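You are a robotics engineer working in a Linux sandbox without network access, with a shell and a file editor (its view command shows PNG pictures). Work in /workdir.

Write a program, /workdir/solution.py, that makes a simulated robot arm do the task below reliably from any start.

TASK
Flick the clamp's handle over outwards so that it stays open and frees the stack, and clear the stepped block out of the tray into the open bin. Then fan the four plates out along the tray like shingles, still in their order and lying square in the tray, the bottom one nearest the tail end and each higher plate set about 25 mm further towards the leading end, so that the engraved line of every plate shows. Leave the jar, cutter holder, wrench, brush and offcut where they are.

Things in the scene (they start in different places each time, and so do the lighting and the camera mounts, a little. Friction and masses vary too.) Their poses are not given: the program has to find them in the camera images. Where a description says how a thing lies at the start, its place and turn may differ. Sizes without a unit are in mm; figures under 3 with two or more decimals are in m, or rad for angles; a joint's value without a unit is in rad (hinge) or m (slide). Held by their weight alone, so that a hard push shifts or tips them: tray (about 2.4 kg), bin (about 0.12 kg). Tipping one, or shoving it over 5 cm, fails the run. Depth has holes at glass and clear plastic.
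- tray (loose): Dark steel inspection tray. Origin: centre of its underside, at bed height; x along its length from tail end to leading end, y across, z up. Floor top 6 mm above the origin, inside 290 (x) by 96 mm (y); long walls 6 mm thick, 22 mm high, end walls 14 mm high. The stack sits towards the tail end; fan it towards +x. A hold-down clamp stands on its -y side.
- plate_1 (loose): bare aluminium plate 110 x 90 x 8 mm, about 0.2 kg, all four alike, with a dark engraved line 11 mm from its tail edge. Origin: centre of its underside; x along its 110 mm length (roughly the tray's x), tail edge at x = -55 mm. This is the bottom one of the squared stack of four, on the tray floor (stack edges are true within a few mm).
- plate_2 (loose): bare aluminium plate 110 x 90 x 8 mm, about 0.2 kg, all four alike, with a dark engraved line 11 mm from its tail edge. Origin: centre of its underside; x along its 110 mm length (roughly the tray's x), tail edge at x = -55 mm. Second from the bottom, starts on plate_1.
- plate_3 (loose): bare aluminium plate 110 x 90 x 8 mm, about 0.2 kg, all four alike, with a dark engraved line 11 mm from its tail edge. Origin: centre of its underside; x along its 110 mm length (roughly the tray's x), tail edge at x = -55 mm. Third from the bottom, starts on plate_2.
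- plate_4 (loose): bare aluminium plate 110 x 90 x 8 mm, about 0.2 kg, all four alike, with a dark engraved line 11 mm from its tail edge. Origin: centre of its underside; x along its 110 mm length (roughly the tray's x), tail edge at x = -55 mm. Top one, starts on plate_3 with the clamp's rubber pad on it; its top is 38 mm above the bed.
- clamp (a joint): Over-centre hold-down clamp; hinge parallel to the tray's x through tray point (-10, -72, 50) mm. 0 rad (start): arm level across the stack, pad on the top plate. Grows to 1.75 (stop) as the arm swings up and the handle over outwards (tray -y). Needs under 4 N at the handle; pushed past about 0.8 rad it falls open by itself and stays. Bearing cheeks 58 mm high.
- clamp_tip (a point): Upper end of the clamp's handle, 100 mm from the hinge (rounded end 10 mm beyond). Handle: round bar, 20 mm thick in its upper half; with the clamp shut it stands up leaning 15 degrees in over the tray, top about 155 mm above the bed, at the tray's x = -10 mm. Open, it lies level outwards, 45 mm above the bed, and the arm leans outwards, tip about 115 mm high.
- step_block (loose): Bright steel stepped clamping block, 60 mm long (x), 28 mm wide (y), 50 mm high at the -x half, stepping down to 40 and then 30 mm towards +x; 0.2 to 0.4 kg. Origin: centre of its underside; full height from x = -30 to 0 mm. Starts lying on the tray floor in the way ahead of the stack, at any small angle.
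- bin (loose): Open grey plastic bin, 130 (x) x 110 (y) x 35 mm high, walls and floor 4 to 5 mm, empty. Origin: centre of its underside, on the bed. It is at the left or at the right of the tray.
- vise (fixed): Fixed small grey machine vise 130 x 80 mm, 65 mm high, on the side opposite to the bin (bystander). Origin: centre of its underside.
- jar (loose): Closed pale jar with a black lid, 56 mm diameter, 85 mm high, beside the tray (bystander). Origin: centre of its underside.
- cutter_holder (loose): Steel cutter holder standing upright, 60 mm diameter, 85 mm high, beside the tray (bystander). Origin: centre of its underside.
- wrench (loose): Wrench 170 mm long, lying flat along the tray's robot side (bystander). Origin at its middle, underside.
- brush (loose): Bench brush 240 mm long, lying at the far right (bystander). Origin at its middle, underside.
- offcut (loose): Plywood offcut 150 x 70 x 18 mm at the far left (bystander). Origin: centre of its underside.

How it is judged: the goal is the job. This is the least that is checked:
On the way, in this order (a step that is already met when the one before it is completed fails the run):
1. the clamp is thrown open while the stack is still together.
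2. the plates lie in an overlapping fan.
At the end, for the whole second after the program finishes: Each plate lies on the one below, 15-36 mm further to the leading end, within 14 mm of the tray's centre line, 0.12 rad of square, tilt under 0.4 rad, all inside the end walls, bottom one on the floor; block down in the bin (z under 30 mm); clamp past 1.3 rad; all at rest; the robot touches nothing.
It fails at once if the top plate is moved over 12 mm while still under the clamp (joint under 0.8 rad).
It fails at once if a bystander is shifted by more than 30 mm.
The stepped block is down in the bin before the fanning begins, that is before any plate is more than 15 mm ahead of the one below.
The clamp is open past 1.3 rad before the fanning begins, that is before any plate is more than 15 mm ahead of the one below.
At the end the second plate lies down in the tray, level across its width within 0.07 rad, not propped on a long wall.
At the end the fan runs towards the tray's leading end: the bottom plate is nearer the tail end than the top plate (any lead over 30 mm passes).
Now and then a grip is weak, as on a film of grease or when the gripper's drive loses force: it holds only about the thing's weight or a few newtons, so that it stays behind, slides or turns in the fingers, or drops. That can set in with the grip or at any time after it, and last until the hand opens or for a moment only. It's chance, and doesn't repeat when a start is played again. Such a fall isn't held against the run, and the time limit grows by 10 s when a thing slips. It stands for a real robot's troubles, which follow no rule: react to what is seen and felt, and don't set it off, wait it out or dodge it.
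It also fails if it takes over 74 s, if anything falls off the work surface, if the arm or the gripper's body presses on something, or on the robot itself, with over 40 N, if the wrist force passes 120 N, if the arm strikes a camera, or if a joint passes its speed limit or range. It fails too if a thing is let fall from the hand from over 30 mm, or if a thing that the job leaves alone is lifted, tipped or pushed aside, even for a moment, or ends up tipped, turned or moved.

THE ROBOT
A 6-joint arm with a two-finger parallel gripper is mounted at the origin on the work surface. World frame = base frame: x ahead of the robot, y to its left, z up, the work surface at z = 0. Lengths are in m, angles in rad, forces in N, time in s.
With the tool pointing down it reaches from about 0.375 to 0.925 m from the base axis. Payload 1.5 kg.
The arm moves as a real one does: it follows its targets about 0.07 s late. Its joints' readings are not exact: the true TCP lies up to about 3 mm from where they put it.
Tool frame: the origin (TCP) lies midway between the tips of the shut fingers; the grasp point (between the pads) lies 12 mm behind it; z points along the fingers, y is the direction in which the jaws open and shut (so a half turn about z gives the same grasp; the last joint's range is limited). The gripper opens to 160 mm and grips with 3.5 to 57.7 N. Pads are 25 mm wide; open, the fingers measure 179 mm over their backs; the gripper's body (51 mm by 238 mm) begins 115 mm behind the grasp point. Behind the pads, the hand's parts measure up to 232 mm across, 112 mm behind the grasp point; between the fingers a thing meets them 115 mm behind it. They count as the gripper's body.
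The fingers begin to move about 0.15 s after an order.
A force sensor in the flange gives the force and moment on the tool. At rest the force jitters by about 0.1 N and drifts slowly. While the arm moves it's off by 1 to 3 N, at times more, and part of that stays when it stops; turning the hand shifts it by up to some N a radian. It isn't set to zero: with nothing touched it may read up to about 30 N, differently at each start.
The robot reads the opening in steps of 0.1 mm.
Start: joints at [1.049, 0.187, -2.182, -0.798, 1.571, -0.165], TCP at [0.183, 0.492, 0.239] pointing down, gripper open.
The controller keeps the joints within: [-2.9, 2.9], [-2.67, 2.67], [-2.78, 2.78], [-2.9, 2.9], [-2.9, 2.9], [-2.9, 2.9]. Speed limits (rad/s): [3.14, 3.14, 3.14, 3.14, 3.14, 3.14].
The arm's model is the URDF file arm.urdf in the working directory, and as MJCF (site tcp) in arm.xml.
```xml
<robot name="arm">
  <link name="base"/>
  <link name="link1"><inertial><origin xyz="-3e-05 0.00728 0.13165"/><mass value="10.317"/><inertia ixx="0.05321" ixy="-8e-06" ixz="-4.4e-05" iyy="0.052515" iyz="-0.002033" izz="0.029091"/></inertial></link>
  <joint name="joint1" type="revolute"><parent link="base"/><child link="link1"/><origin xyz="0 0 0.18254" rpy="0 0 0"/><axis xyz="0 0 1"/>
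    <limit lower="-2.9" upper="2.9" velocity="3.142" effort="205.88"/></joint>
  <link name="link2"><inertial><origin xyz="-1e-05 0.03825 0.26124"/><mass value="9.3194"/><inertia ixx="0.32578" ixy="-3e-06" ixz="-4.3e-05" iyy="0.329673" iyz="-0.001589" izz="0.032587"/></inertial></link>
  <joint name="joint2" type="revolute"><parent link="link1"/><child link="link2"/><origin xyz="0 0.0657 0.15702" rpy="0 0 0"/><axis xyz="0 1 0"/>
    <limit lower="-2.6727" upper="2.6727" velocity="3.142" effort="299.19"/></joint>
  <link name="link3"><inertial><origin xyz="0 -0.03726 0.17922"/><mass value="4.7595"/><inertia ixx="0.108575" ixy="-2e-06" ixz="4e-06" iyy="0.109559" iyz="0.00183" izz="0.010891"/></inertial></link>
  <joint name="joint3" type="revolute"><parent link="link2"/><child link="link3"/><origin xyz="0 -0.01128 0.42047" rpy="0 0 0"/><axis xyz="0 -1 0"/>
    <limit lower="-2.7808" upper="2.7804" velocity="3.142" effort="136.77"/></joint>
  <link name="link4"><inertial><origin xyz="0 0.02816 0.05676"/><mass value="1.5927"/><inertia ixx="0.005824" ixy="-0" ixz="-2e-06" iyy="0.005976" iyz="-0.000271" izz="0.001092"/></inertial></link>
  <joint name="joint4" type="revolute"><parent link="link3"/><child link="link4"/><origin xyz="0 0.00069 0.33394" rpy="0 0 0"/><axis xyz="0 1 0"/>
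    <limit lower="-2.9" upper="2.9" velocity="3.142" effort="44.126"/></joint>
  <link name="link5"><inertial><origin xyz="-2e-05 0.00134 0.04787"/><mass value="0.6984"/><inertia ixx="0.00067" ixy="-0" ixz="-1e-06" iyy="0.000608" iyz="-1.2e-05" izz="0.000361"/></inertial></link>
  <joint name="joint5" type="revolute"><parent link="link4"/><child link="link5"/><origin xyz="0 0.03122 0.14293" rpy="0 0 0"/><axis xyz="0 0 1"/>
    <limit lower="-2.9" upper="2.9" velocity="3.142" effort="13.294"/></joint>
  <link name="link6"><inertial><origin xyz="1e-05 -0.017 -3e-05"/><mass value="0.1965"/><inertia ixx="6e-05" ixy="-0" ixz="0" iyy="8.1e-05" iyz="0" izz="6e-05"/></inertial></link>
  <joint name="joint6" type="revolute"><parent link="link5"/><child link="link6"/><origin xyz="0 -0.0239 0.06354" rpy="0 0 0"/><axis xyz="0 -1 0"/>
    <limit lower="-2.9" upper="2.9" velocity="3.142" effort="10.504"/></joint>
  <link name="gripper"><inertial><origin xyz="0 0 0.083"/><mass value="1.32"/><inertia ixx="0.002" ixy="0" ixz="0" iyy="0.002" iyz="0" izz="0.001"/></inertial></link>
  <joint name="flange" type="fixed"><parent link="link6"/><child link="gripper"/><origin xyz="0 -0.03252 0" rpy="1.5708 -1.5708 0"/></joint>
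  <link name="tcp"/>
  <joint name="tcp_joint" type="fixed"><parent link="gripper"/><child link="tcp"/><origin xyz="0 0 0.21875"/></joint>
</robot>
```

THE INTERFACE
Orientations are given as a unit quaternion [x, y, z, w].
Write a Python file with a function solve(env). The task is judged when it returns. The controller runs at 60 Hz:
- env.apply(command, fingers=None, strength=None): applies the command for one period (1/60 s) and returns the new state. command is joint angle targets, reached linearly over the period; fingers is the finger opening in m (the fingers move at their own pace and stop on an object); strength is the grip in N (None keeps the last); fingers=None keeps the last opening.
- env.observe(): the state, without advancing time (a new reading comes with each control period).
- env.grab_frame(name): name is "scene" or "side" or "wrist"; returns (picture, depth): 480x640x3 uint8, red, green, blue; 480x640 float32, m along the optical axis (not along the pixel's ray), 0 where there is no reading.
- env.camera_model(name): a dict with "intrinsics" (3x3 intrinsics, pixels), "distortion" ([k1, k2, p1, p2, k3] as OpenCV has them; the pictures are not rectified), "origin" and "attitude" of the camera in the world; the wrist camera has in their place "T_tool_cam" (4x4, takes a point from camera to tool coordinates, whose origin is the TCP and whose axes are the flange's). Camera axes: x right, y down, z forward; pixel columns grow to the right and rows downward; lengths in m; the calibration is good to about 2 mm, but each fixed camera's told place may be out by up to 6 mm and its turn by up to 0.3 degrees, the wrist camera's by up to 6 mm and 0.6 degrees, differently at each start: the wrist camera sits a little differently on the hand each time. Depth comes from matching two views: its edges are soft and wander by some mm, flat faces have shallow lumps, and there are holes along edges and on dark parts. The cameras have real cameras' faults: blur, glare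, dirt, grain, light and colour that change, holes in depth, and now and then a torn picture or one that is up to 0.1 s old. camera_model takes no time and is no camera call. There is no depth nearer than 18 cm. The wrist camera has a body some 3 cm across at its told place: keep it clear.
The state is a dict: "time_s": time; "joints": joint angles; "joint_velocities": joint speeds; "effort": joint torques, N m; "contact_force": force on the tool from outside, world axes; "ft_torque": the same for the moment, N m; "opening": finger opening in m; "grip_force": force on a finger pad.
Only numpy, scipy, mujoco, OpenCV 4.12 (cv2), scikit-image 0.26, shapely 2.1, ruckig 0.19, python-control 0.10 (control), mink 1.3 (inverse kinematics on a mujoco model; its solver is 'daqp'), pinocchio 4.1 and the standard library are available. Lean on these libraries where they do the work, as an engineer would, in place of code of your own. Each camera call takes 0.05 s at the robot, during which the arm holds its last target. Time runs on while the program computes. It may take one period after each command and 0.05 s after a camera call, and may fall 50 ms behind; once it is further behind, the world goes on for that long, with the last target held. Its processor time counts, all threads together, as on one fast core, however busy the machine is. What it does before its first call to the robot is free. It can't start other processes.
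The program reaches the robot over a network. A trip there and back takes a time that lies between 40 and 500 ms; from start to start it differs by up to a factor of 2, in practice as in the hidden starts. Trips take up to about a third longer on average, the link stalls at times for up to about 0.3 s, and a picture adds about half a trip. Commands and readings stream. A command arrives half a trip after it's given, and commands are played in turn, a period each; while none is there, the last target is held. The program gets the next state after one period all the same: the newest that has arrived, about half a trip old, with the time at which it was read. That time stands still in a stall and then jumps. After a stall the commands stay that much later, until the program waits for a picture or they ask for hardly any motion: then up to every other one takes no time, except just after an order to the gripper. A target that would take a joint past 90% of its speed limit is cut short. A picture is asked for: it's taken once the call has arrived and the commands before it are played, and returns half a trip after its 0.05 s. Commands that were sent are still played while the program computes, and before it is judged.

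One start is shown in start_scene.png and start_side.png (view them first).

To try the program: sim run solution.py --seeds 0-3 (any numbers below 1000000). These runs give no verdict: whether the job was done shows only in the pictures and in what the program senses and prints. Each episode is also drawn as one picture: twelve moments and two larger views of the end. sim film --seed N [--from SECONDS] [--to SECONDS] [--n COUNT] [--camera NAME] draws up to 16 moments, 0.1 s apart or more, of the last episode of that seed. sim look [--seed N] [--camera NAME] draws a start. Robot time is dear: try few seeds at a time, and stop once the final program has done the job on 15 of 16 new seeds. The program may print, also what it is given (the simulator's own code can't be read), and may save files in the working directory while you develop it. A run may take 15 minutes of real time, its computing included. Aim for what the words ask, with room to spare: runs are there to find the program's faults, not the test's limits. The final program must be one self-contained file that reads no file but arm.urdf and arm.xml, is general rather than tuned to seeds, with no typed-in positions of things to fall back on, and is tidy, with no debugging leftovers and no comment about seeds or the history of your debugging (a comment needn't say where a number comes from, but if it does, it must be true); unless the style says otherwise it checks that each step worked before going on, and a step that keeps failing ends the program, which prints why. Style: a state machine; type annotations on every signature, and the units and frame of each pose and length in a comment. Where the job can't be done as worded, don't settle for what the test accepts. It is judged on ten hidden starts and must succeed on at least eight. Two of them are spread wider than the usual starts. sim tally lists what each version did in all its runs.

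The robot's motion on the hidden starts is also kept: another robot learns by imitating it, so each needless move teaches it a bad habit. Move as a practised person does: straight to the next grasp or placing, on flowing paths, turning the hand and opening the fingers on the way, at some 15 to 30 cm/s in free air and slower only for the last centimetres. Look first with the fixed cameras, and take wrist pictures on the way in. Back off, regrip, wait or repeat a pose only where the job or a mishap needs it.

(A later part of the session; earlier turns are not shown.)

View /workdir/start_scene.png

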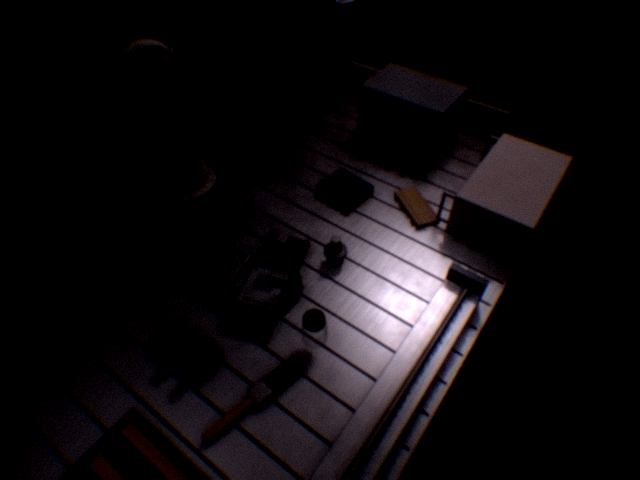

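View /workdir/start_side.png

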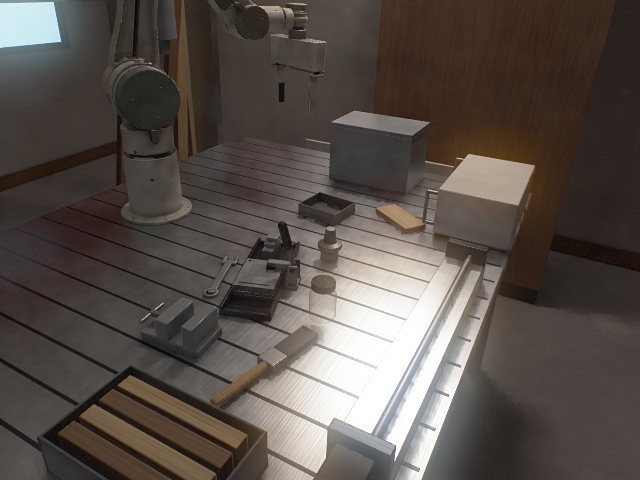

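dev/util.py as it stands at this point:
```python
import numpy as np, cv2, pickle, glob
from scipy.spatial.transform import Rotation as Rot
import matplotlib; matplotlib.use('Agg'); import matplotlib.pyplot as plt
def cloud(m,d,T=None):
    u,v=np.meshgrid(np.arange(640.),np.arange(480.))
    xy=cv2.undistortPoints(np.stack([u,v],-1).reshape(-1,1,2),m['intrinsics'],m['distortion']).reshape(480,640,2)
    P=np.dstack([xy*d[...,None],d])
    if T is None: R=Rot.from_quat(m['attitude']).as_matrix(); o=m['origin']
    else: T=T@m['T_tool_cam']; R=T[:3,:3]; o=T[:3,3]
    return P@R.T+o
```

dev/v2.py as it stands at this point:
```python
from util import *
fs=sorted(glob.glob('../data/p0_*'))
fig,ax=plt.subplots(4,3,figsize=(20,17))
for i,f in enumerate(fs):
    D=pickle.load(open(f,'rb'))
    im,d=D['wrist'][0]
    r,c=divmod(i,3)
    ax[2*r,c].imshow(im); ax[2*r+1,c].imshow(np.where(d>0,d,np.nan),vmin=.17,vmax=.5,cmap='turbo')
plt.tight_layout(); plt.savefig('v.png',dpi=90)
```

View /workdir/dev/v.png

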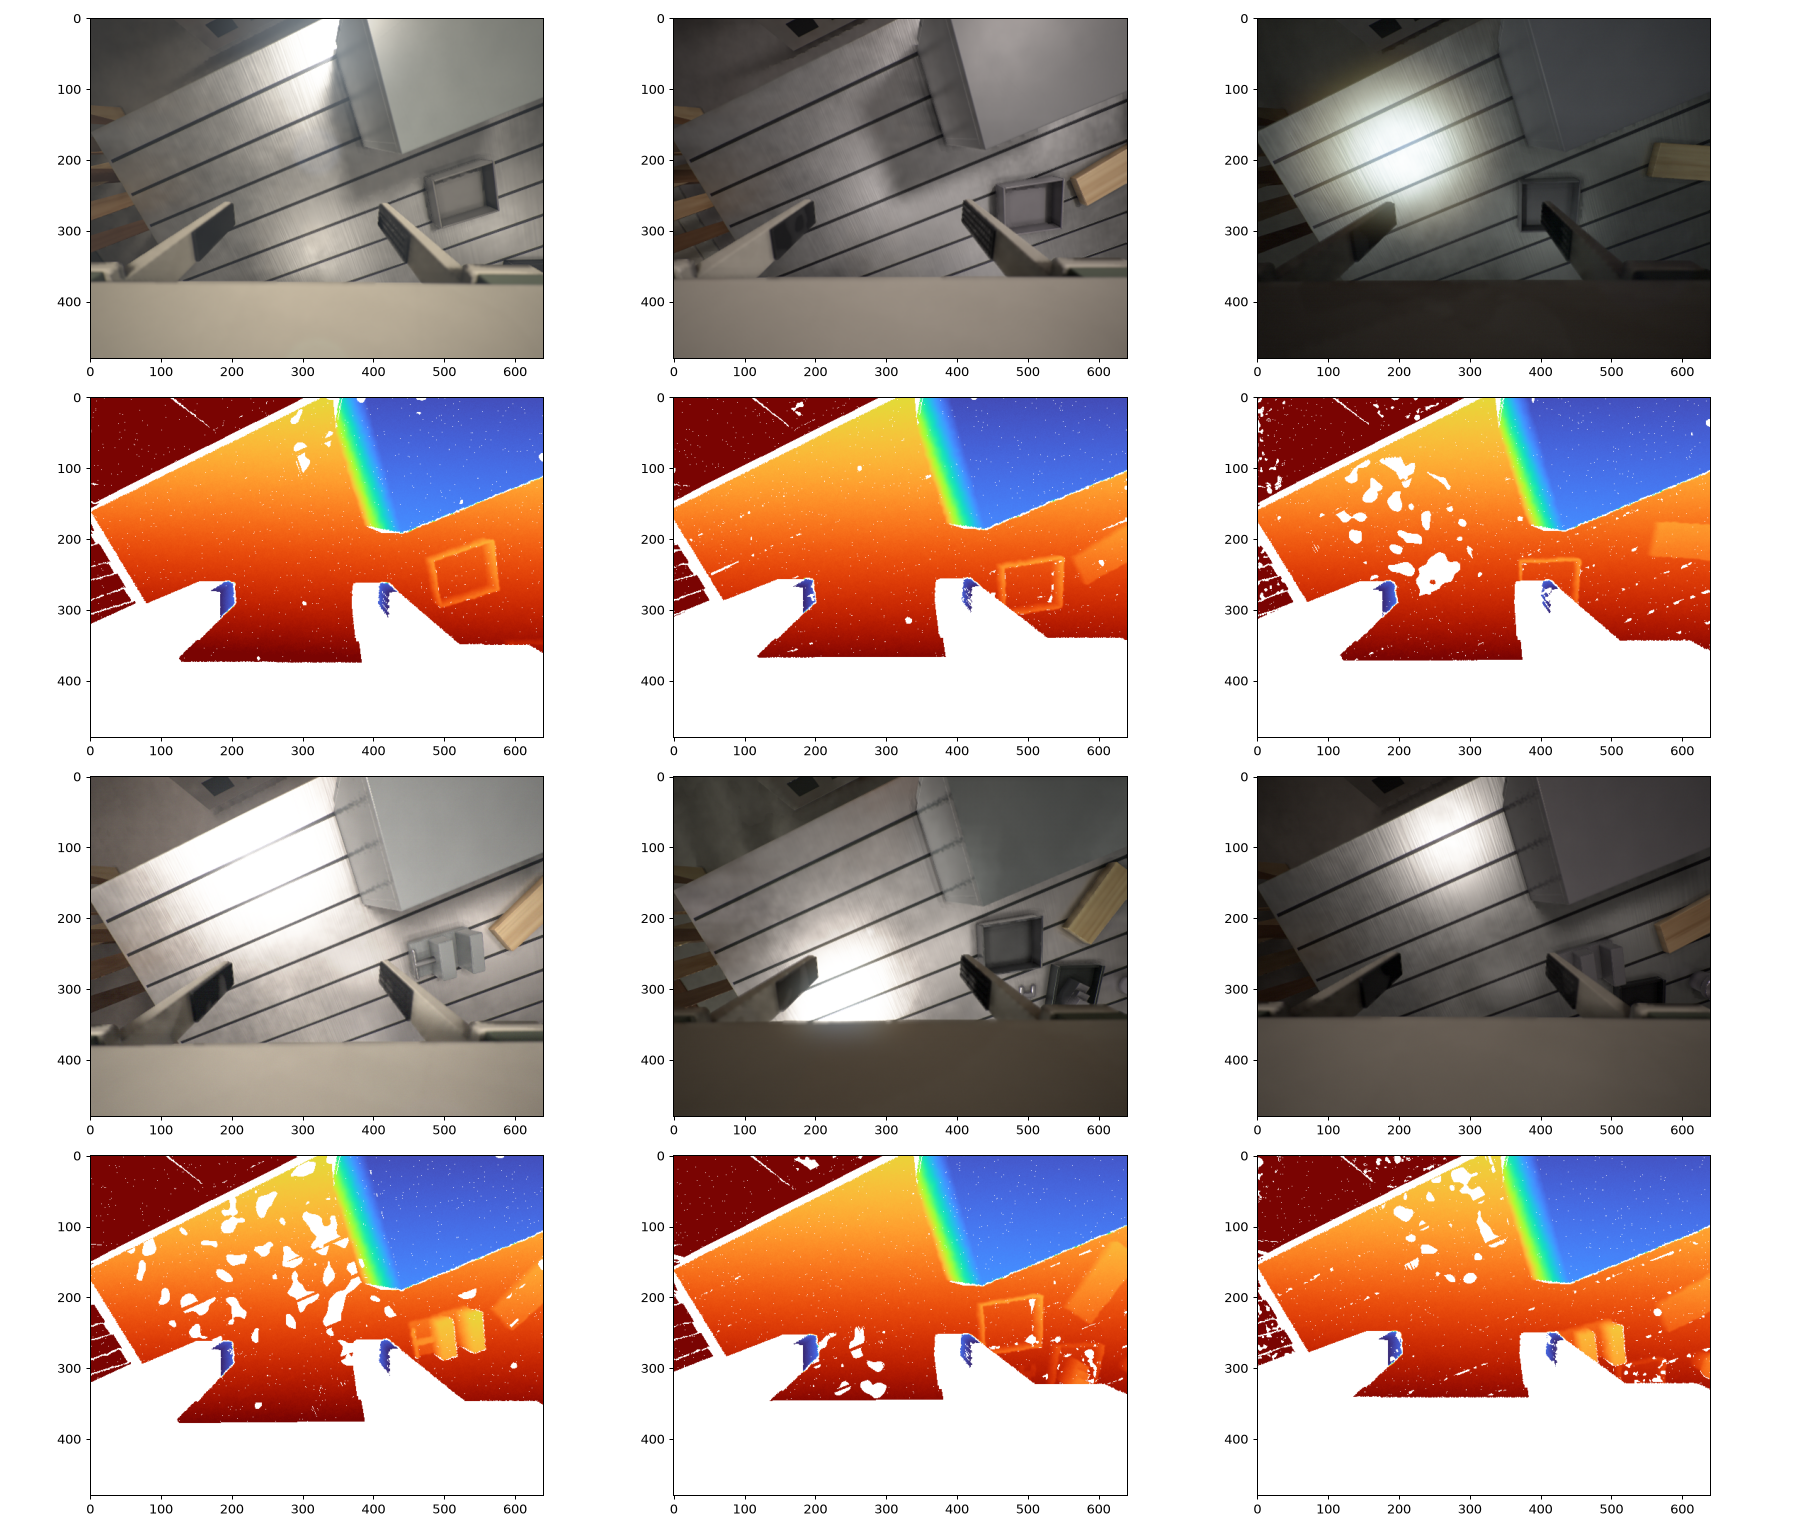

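```bash
cd /workdir/dev; cat > v3.py <<'E'
from util import *
fs=sorted(glob.glob('../data/p0_*'))
fig,ax=plt.subplots(4,6,figsize=(24,15))
for i,f in enumerate(fs):
    D=pickle.load(open(f,'rb'))
    for k in range(2):
        im,d=D['wrist'][k]
        P=cloud(D['wrist_m'],d,np.eye(4))[d>0]*1e3
        P=P[(P[:,2]<15)&(abs(P[:,0])<30)&(abs(P[:,1])<110)]
        for s in (-1,1):
            Q=P[P[:,1]*s>0]
            print(i,k,s,len(Q),np.percentile(Q,[5,50,95],axis=0).T.round(1).tolist())
            if k==0:
                ax[(s+1)//2,i].scatter(Q[:,0],Q[:,1],c=Q[:,2],s=8,vmin=-25,vmax=10,cmap='turbo');ax[(s+1)//2,i].set_xlim(-25,25);ax[(s+1)//2,i].set_ylim(s*85-25,s*85+25);ax[(s+1)//2,i].grid()
    ax[2,i].imshow(im[230:350,130:250]);ax[3,i].imshow(im[230:350,380:500])
plt.tight_layout(); plt.savefig('v.png',dpi=80)
E
python v3.py
```

View /workdir/dev/v.png

```text
0 0 -1 826 [[-14.1, -1.2, 8.2], [-84.3, -77.6, -76.7], [-29.5, -17.5, -3.1]]
0 0 1 583 [[-13.3, -0.8, 7.0], [82.0, 83.0, 90.1], [-29.4, -17.2, -4.1]]
0 1 -1 821 [[-13.8, -1.1, 8.2], [-84.2, -77.5, -76.8], [-29.6, -17.8, -2.2]]
0 1 1 572 [[-13.2, -0.7, 7.1], [82.1, 83.1, 90.1], [-29.9, -17.3, -4.1]]
1 0 -1 598 [[-10.3, 3.4, 12.1], [-85.4, -78.3, -77.5], [-29.7, -20.8, -6.5]]
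1 0 1 477 [[-8.7, 4.7, 12.2], [80.9, 82.0, 88.1], [-28.9, -18.4, -7.2]]
1 1 -1 592 [[-9.9, 3.1, 11.9], [-85.5, -78.3, -77.4], [-29.1, -20.4, -6.9]]
1 1 1 491 [[-8.9, 4.7, 12.4], [81.0, 82.0, 88.2], [-29.0, -18.6, -7.1]]
2 0 -1 763 [[-12.8, -0.1, 9.2], [-90.0, -82.6, -81.8], [-29.0, -18.3, -3.2]]
2 0 1 358 [[-11.3, 5.2, 9.8], [76.8, 78.1, 84.9], [-29.2, -16.2, -5.7]]
2 1 -1 755 [[-13.0, -0.6, 9.4], [-89.0, -82.6, -81.7], [-28.7, -18.2, -4.2]]
2 1 1 319 [[-11.5, 6.8, 9.9], [76.8, 78.2, 87.2], [-28.8, -16.2, -4.1]]
3 0 -1 696 [[-13.6, -1.0, 8.2], [-84.1, -76.8, -75.9], [-30.8, -19.9, -6.6]]
3 0 1 581 [[-12.3, 0.5, 8.6], [82.6, 83.6, 89.7], [-30.2, -17.9, -6.2]]
3 1 -1 664 [[-13.7, -0.6, 8.4], [-83.8, -76.9, -76.0], [-30.8, -20.2, -6.8]]
3 1 1 585 [[-12.4, 0.5, 9.0], [82.6, 83.6, 89.8], [-30.3, -18.3, -6.6]]
4 0 -1 831 [[-9.3, 3.1, 12.6], [-84.9, -78.3, -77.6], [-29.0, -16.1, -0.0]]
4 0 1 580 [[-6.9, 5.4, 13.7], [81.0, 82.0, 88.2], [-28.8, -14.5, -0.8]]
4 1 -1 827 [[-9.6, 3.2, 12.6], [-85.4, -78.3, -77.5], [-28.6, -16.4, 0.1]]
4 1 1 578 [[-7.2, 5.4, 13.8], [81.1, 82.1, 88.3], [-28.6, -14.3, -0.9]]
5 0 -1 654 [[-6.1, 7.2, 16.6], [-84.5, -77.2, -76.3], [-27.8, -16.6, -1.3]]
5 0 1 498 [[-5.3, 6.2, 15.9], [82.6, 83.7, 90.2], [-27.6, -16.2, -2.6]]
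5 1 -1 607 [[-6.4, 5.7, 16.5], [-84.1, -77.1, -76.4], [-27.8, -15.1, -0.2]]
5 1 1 475 [[-5.0, 8.4, 16.1], [82.7, 83.7, 90.5], [-27.8, -15.9, -2.1]]
```

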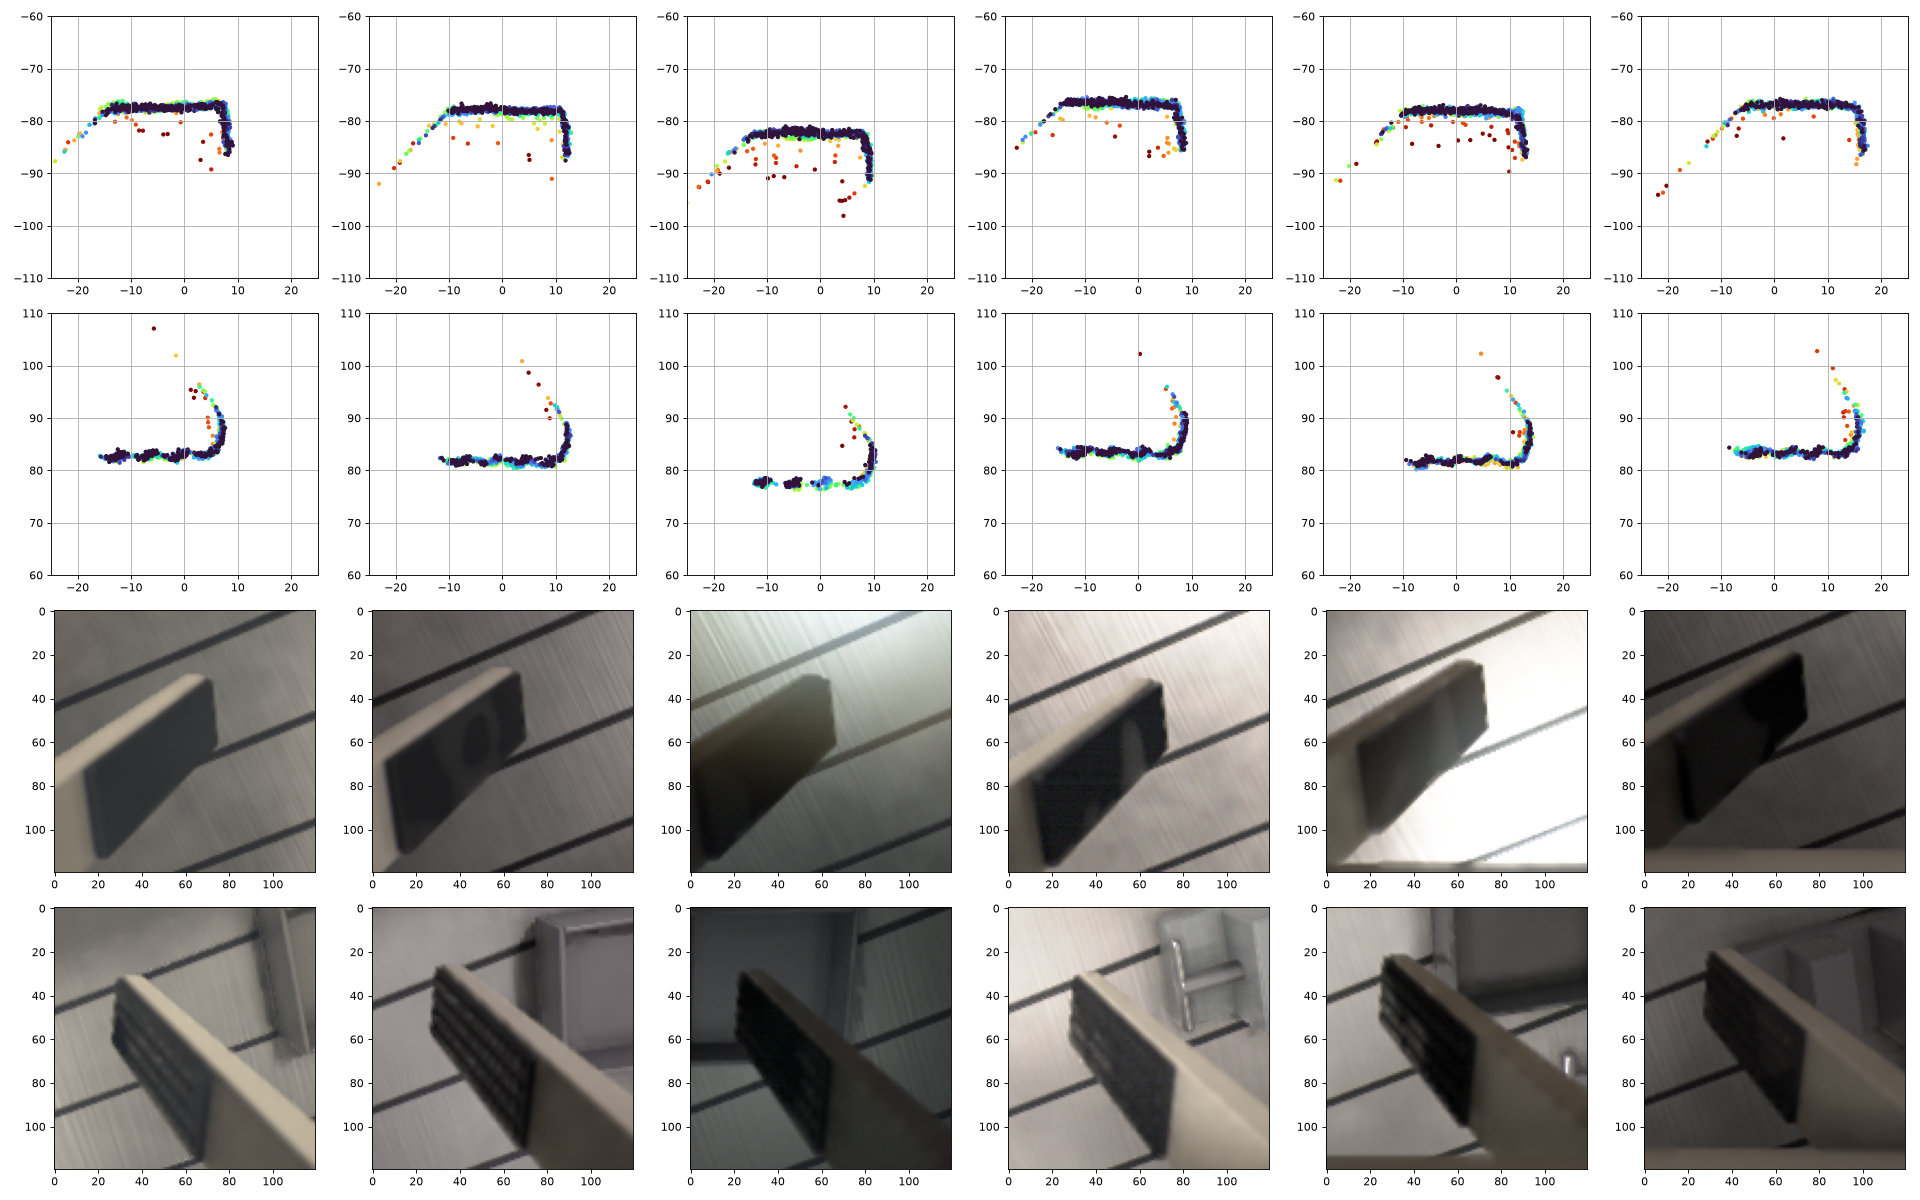

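```bash
cd /workdir/dev; cat > v4.py <<'E'
from util import *
import time, scipy.fft as F
CELL=.005; X0,Y0,NX,NY=.15,-.6,160,240
def level(P,o):
    m=(abs(P[:,2])<.03)&(P[:,0]>.2)&(P[:,0]<.8)&(abs(P[:,1])<.5)
    Q=P[m][::5]; A=np.c_[Q[:,:2],np.ones(len(Q))]; c=np.array([0,0,np.median(Q[:,2])])
    for t in (.01,.006,.004,.004):
        k=abs(A@c-Q[:,2])<t; c=np.linalg.lstsq(A[k],Q[k,2],rcond=None)[0]
    b=P[:,:2]@c[:2]+c[2]
    print(c, np.std((A@c-Q[:,2])[k]))
    return o+(P-o)*(o[2]/(o[2]-b))[:,None]
def hmap(P):
    i=np.floor((P[:,0]-X0)/CELL+.5).astype(int); j=np.floor((P[:,1]-Y0)/CELL+.5).astype(int)
    k=(i>=0)&(i<NX)&(j>=0)&(j<NY)
    H=np.full(NX*NY,-1.); np.maximum.at(H,i[k]*NY+j[k],P[k,2]); H=H.reshape(NX,NY)
    return np.where(H>-.02,H,np.nan)
nan=np.nan
TRAY=[(-165,165,-66,66,0),(-151,151,-54,54,18),(-151,151,-48,48,12),(-145,145,-48,48,6),(-105,5,-45,45,38),(5,135,-35,35,nan),(-35,15,-95,-54,nan),(-25,5,-85,-20,60)]
BIN=[(-85,85,-75,75,0),(-67,67,-57,57,28),(-57,57,-47,47,nan),(-45,45,-35,35,5)]
def match(H,rects,yaws):
    V=np.isfinite(H); H=np.clip(np.nan_to_num(H),0,.06)
    f=[F.rfft2(a.astype('f4')) for a in (V,V*H,V*H*H)]
    gx,gy=np.meshgrid(F.fftfreq(NX)*NX*CELL*1e3,F.fftfreq(NY)*NY*CELL*1e3,indexing='ij')
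    out=[]
    for a in yaws:
        x=np.cos(a)*gx+np.sin(a)*gy;y=-np.sin(a)*gx+np.cos(a)*gy
        T=np.full(H.shape,nan)
        for x0,x1,y0,y1,h in rects: T[(x>=x0)&(x<=x1)&(y>=y0)&(y<=y1)]=h/1e3
        W=np.isfinite(T);T=np.nan_to_num(T)
        g=[np.conj(F.rfft2(b.astype('f4'))) for b in (W,T,T*T)]
        n=F.irfft2(f[0]*g[0]); e=F.irfft2(f[2]*g[0]-2*f[1]*g[1]+f[0]*g[2])
        flat=(T*T).sum()/W.sum()
        c=(e+(W.sum()-n)*flat*.7)/W.sum()/flat
        i,j=np.unravel_index(c.argmin(),c.shape); out.append((c[i,j],X0+i*CELL,Y0+j*CELL,a))
    return sorted(out)
fs=sorted(glob.glob('../data/p0_*'))
fig,ax=plt.subplots(2,3,figsize=(18,17))
for i,f in enumerate(fs):
    D=pickle.load(open(f,'rb'))
    d=D['scene'][0][1]; P=level(cloud(D['scene_m'],d)[d>0],D['scene_m']['origin']); H=hmap(P)
    a=ax.flat[i]; a.imshow(H.T,origin='lower',extent=(X0-CELL/2,X0+(NX-.5)*CELL,Y0-CELL/2,Y0+(NY-.5)*CELL),vmin=-.01,vmax=.07,cmap='turbo')
    for R,yaws in ((TRAY,np.radians(np.arange(0,360,6))),(BIN,np.radians(np.arange(0,180,10)))):
        t=time.time(); o=match(H,R,yaws); b=o[0]
        alt=[q for q in o if np.hypot(q[1]-b[1],q[2]-b[2])>.05 or abs(q[3]-b[3])>.6][:1]
        print(np.round(b,3),np.round(alt,3),time.time()-t)
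        x0,x1,y0,y1,_=R[1]; c=np.array([[x0,y0],[x1,y0],[x1,y1],[x0,y1],[x0,y0]])/1e3@np.array([[np.cos(b[3]),np.sin(b[3])],[-np.sin(b[3]),np.cos(b[3])]])+b[1:3]
        a.plot(*c.T,'w')
plt.tight_layout(); plt.savefig('v.png',dpi=90)
import mujoco,mink
m=mujoco.MjModel.from_xml_path('../arm.xml'); c=mink.Configuration(m); c.update(D['s']['joints']); print(c.get_transform_frame_to_world('tcp','site').as_matrix().round(3))
t=mink.FrameTask('tcp','site',1.,1.)
for z in (.02,.2):
  for r in (.5,.42,.38,.35,.32,.3):
    T=np.eye(4);T[:3,:3]=[[0,1,0],[1,0,0],[0,0,-1]];T[:3,3]=(r,0,z); t.set_target(mink.SE3.from_matrix(T))
    t0=time.time()
    for k in range(30): c.integrate_inplace(mink.solve_ik(c,[t],1.,'daqp',1e-6),1.)
    print(r,z,c.q.round(2),np.linalg.norm(t.compute_error(c)).round(5),(time.time()-t0)/30)
E
python v4.py
```

View /workdir/dev/v.png

```text
[ 0.00010924  0.00560069 -0.00299643] 0.0019181987355330638
[ 0.242  0.55  -0.035  1.361] [[ 0.311  0.59  -0.065  5.969]] 0.10635733604431152
[0.596 0.475 0.335 0.   ] [[0.623 0.265 0.175 0.873]] 0.02529120445251465
[ 0.001177   -0.00143465 -0.00466129] 0.0019317635207381566
[ 0.209  0.505 -0.095  1.676] [[ 0.271  0.48  -0.13   2.304]] 0.10074734687805176
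[0.558 0.44  0.31  2.967] [[0.617 0.44  0.315 0.   ]] 0.02410149574279785
[0.00108786 0.00330117 0.00105497] 0.001876803888778653
[ 0.217  0.455 -0.07   1.885] [[ 0.258  0.445 -0.105  2.513]] 0.08947491645812988
[ 0.607  0.88  -0.515  0.   ] [[ 0.675  0.845 -0.515  2.967]] 0.0246274471282959
[-0.00427117  0.00372771  0.01462756] 0.001957156289530387
[ 0.288  0.555 -0.055  1.152] [[ 0.303  0.525 -0.105  3.456]] 0.09009194374084473
[ 0.515  0.435 -0.325  0.   ] [[ 0.544  0.415 -0.32   1.396]] 0.025409698486328125
[-0.00356519  0.00203323  0.00564004] 0.0019164206163373061
[ 0.298  0.435 -0.25   0.628] [[ 0.301  0.4   -0.23   1.257]] 0.09474372863769531
[0.62  0.4   0.37  2.967] [[0.634 0.38  0.385 1.396]] 0.02538132667541504
[-2.24590976e-03 -1.57657861e-03  2.47809675e-05] 0.0018955288694138498
[0.289 0.465 0.09  1.361] [[0.348 0.42  0.07  1.99 ]] 0.09437346458435059
[ 0.435  0.355 -0.31   0.175] [[ 0.6    0.37  -0.305  1.745]] 0.025928020477294922
[[ 0.349  0.937 -0.007  0.18 ]
 [ 0.937 -0.349 -0.012  0.487]
 [-0.014 -0.002 -1.     0.234]
 [ 0.     0.     0.     1.   ]]
0.5 0.02 [-0.17  0.81 -2.39 -1.63  1.57 -1.74] 0.0 0.0003511985143025716
0.42 0.02 [-0.21  0.88 -2.63 -1.94  1.57 -1.78] 0.0 0.00029523372650146483
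0.38 0.02 [-0.23  0.99 -2.75 -2.16  1.57 -1.8 ] 0.0 0.00025370915730794273
0.35 0.02 [-0.24  1.05 -2.78 -2.26  1.57 -1.81] 0.01904 0.00025803248087565104
0.32 0.02 [-0.24  1.12 -2.78 -2.32  1.57 -1.81] 0.04684 0.000268856684366862
0.3 0.02 [-0.24  1.19 -2.78 -2.39  1.57 -1.81] 0.06495 0.0002553383509318034
0.5 0.2 [-0.17  0.23 -2.3  -0.96  1.57 -1.74] 0.0 0.000247955322265625
0.42 0.2 [-0.21  0.07 -2.52 -1.02  1.57 -1.78] 0.0 0.00023693243662516276
0.38 0.2 [-0.23 -0.03 -2.62 -1.02  1.57 -1.8 ] 0.0 0.00024501482645670575
0.35 0.2 [-0.25 -0.11 -2.69 -1.01  1.57 -1.82] 0.0 0.0002757390340169271
0.32 0.2 [-0.27 -0.21 -2.75 -0.97  1.57 -1.84] 0.0 0.0002657969792683919
0.3 0.2 [-0.29 -0.29 -2.78 -0.92  1.57 -1.86] 0.00191 0.0002611080805460612
```

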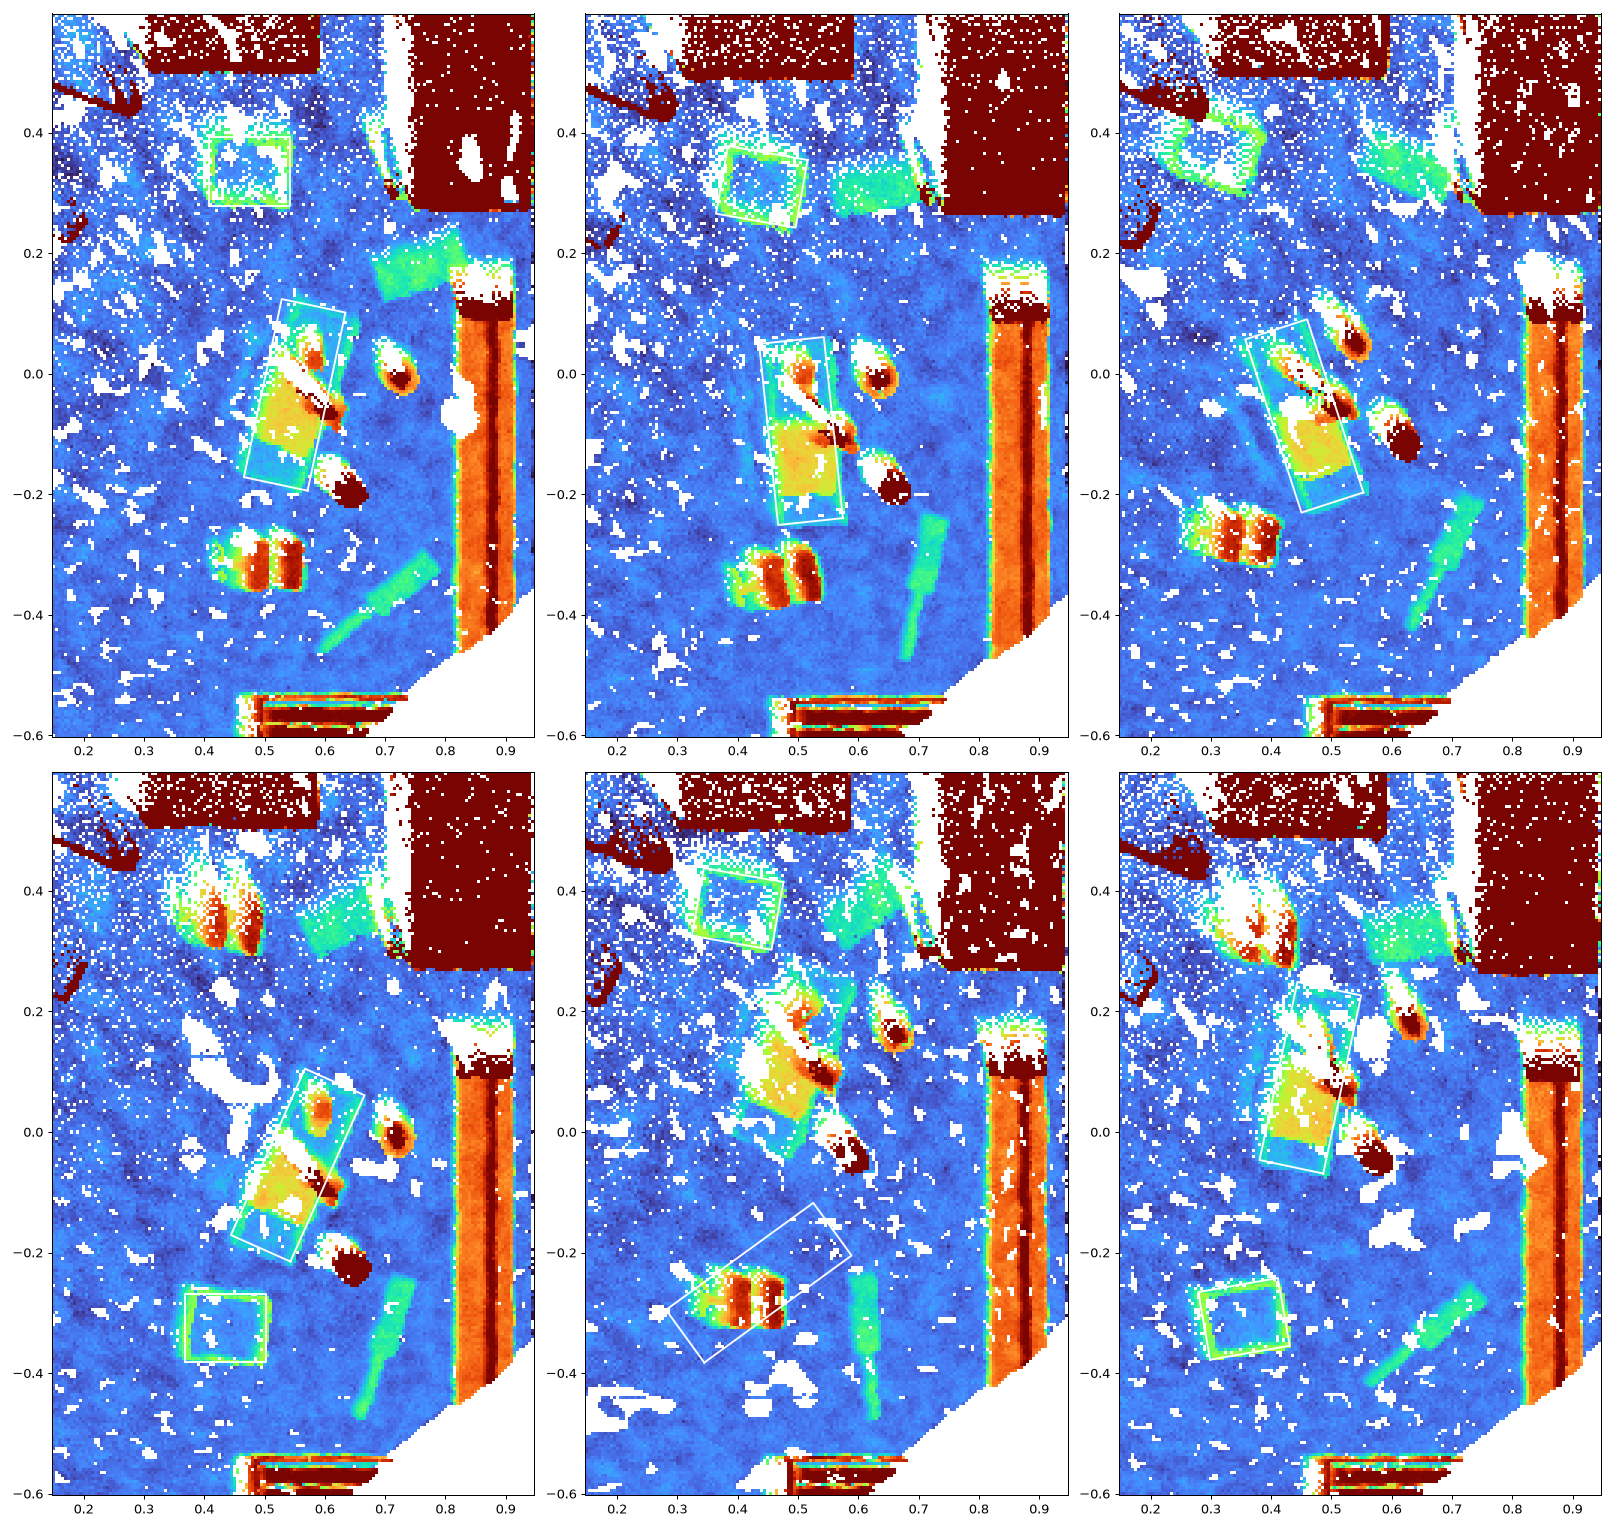

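```bash
cd /workdir; cat > dev/probe1.py <<'E'
import numpy as np, pickle, time, cv2, mujoco, mink
from scipy.spatial.transform import Rotation as Rot
m=mujoco.MjModel.from_xml_path('arm.xml'); c=mink.Configuration(m); task=mink.FrameTask('tcp','site',1.,1.)
u,v=np.meshgrid(np.arange(640.),np.arange(480.))
def pose(p):
    T=np.eye(4); a=p[3]; T[:3,:3]=[[np.cos(a),np.sin(a),0],[np.sin(a),-np.cos(a),0],[0,0,-1]]; T[:3,3]=p[:3]; return T
def solve(env):
    s=env.observe(); out={'frames':[],'log':[]}
    for n in ('scene','side','wrist'): out[n+'_m']=env.camera_model(n)
    def shot(n):
        f=env.grab_frame(n); out['frames'].append((n,f,env.observe())); return f
    d=shot('scene')[1]; shot('wrist'); M=out['scene_m']
    xy=cv2.undistortPoints(np.stack([u,v],-1).reshape(-1,1,2),M['intrinsics'],M['distortion']).reshape(480,640,2)
    P=(np.dstack([xy*d[...,None],d])@Rot.from_quat(M['attitude']).as_matrix().T+M['origin'])[d>0]
    h=np.median(P[(P[:,2]>.125)&(P[:,2]<.18)&(P[:,0]>.33)&(P[:,0]<.7)&(abs(P[:,1])<.25)],axis=0); print(h)
    c.update(s['joints']); T=c.get_transform_frame_to_world('tcp','site').as_matrix()
    cur=np.r_[T[:3,3],np.arctan2(T[1,0],T[0,0])]; q0=c.q.copy()
    def go(p,dur,f=None,hold=20):
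        nonlocal cur
        N=int(dur*60)
        for k in range(1,N+1+hold):
            t=min(k/N,1); w=10*t**3-15*t**4+6*t**5; x=cur+(p-cur)*w
            task.set_target(mink.SE3.from_matrix(pose(x)))
            for _ in range(2): c.integrate_inplace(mink.solve_ik(c,[task],1.,'daqp',1e-6),1.)
            s=env.apply(c.q.copy(),f); out['log'].append((x,c.q.copy(),s))
        cur=np.array(p); print(np.round(s['joints']-c.q,4),s['contact_force'].round(1),s['opening'])
    go(np.array([h[0]-.046,h[1],.19,np.pi/2]),2.5,.12); shot('wrist')
    go(np.array([h[0]-.09,h[1]-.0,.11,np.pi/2]),1.,.0) if False else None
    go(np.array([h[0]-.046,h[1]-.08,.19,np.pi/2]),.8,.0,hold=50); shot('wrist')
    pickle.dump(out,open('data/p1_%d.pkl'%(M['origin'][0]*1e5),'wb'))
E
sim run dev/probe1.py --seeds 0-2; cd dev; cat > v5.py <<'E'
from util import *
import mujoco,mink
m=mujoco.MjModel.from_xml_path('../arm.xml'); c=mink.Configuration(m)
def fk(q): c.update(q); return c.get_transform_frame_to_world('tcp','site').as_matrix()
fs=sorted(glob.glob('../data/p1_*'))
fig,ax=plt.subplots(3,4,figsize=(24,15))
for i,f in enumerate(fs):
    D=pickle.load(open(f,'rb'))
    for k in range(2):
        n,(im,d),s=D['frames'][2+k]; P=cloud(D['wrist_m'],d,fk(s['joints']))
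        ax[i,2*k].imshow(im[40:380,140:500]); ax[i,2*k+1].imshow(np.where(d>0,P[...,2],np.nan)[40:380,140:500],vmin=-.01,vmax=.07,cmap='turbo')
plt.tight_layout(); plt.savefig('v.png',dpi=80)
E
python v5.py
```

View /workdir/dev/v.png

```text
seed 0: ran (6.33 s)
  peaks (forces smoothed over 0.04 s; joint_speed as a share of its limit): {'wrist_N': 2.75, 'joint_speed': 0.48}
  printed:
    [ 0.60371553 -0.10478639  0.14495754]
    [ 0.0006 -0.0009 -0.0009 -0.     -0.0001 -0.0001] [-0.6  6.4 -9.5] 0.120048
    [ 0.      0.0001  0.      0.0001 -0.     -0.0001] [-0.8  5.8 -9.6] 0.000492
seed 1: ran (6.25 s)
  peaks (forces smoothed over 0.04 s; joint_speed as a share of its limit): {'wrist_N': 6.43, 'joint_speed': 0.47}
  printed:
    [ 0.51154554 -0.06930459  0.1388068 ]
    [ 0.0005 -0.0008 -0.0006 -0.0001 -0.0002 -0.0001] [ 2.  -3.5 -2.8] 0.120048
    [ 0.      0.0001  0.      0.0001  0.0001 -0.0001] [ 2.1 -3.5 -2.8] 0.000492
seed 2: ran (6.42 s)
  peaks (forces smoothed over 0.04 s; joint_speed as a share of its limit): {'wrist_N': 2.76, 'joint_speed': 0.46}
  printed:
    [ 0.60154024 -0.06804023  0.14314906]
    [ 0.0006 -0.0008 -0.0006 -0.0001 -0.0002 -0.0001] [-0.  -1.1 -8.2] 0.120048
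    [ 0.      0.0003  0.      0.0001 -0.     -0.0001] [ 0.3 -1.3 -7.8] 0.000492
seed 0 drawn, picture: /workdir/pics/film_9_0.png
seed 1 drawn, picture: /workdir/pics/film_9_1.png
seed 2 drawn, picture: /workdir/pics/film_9_2.png
3 run
```

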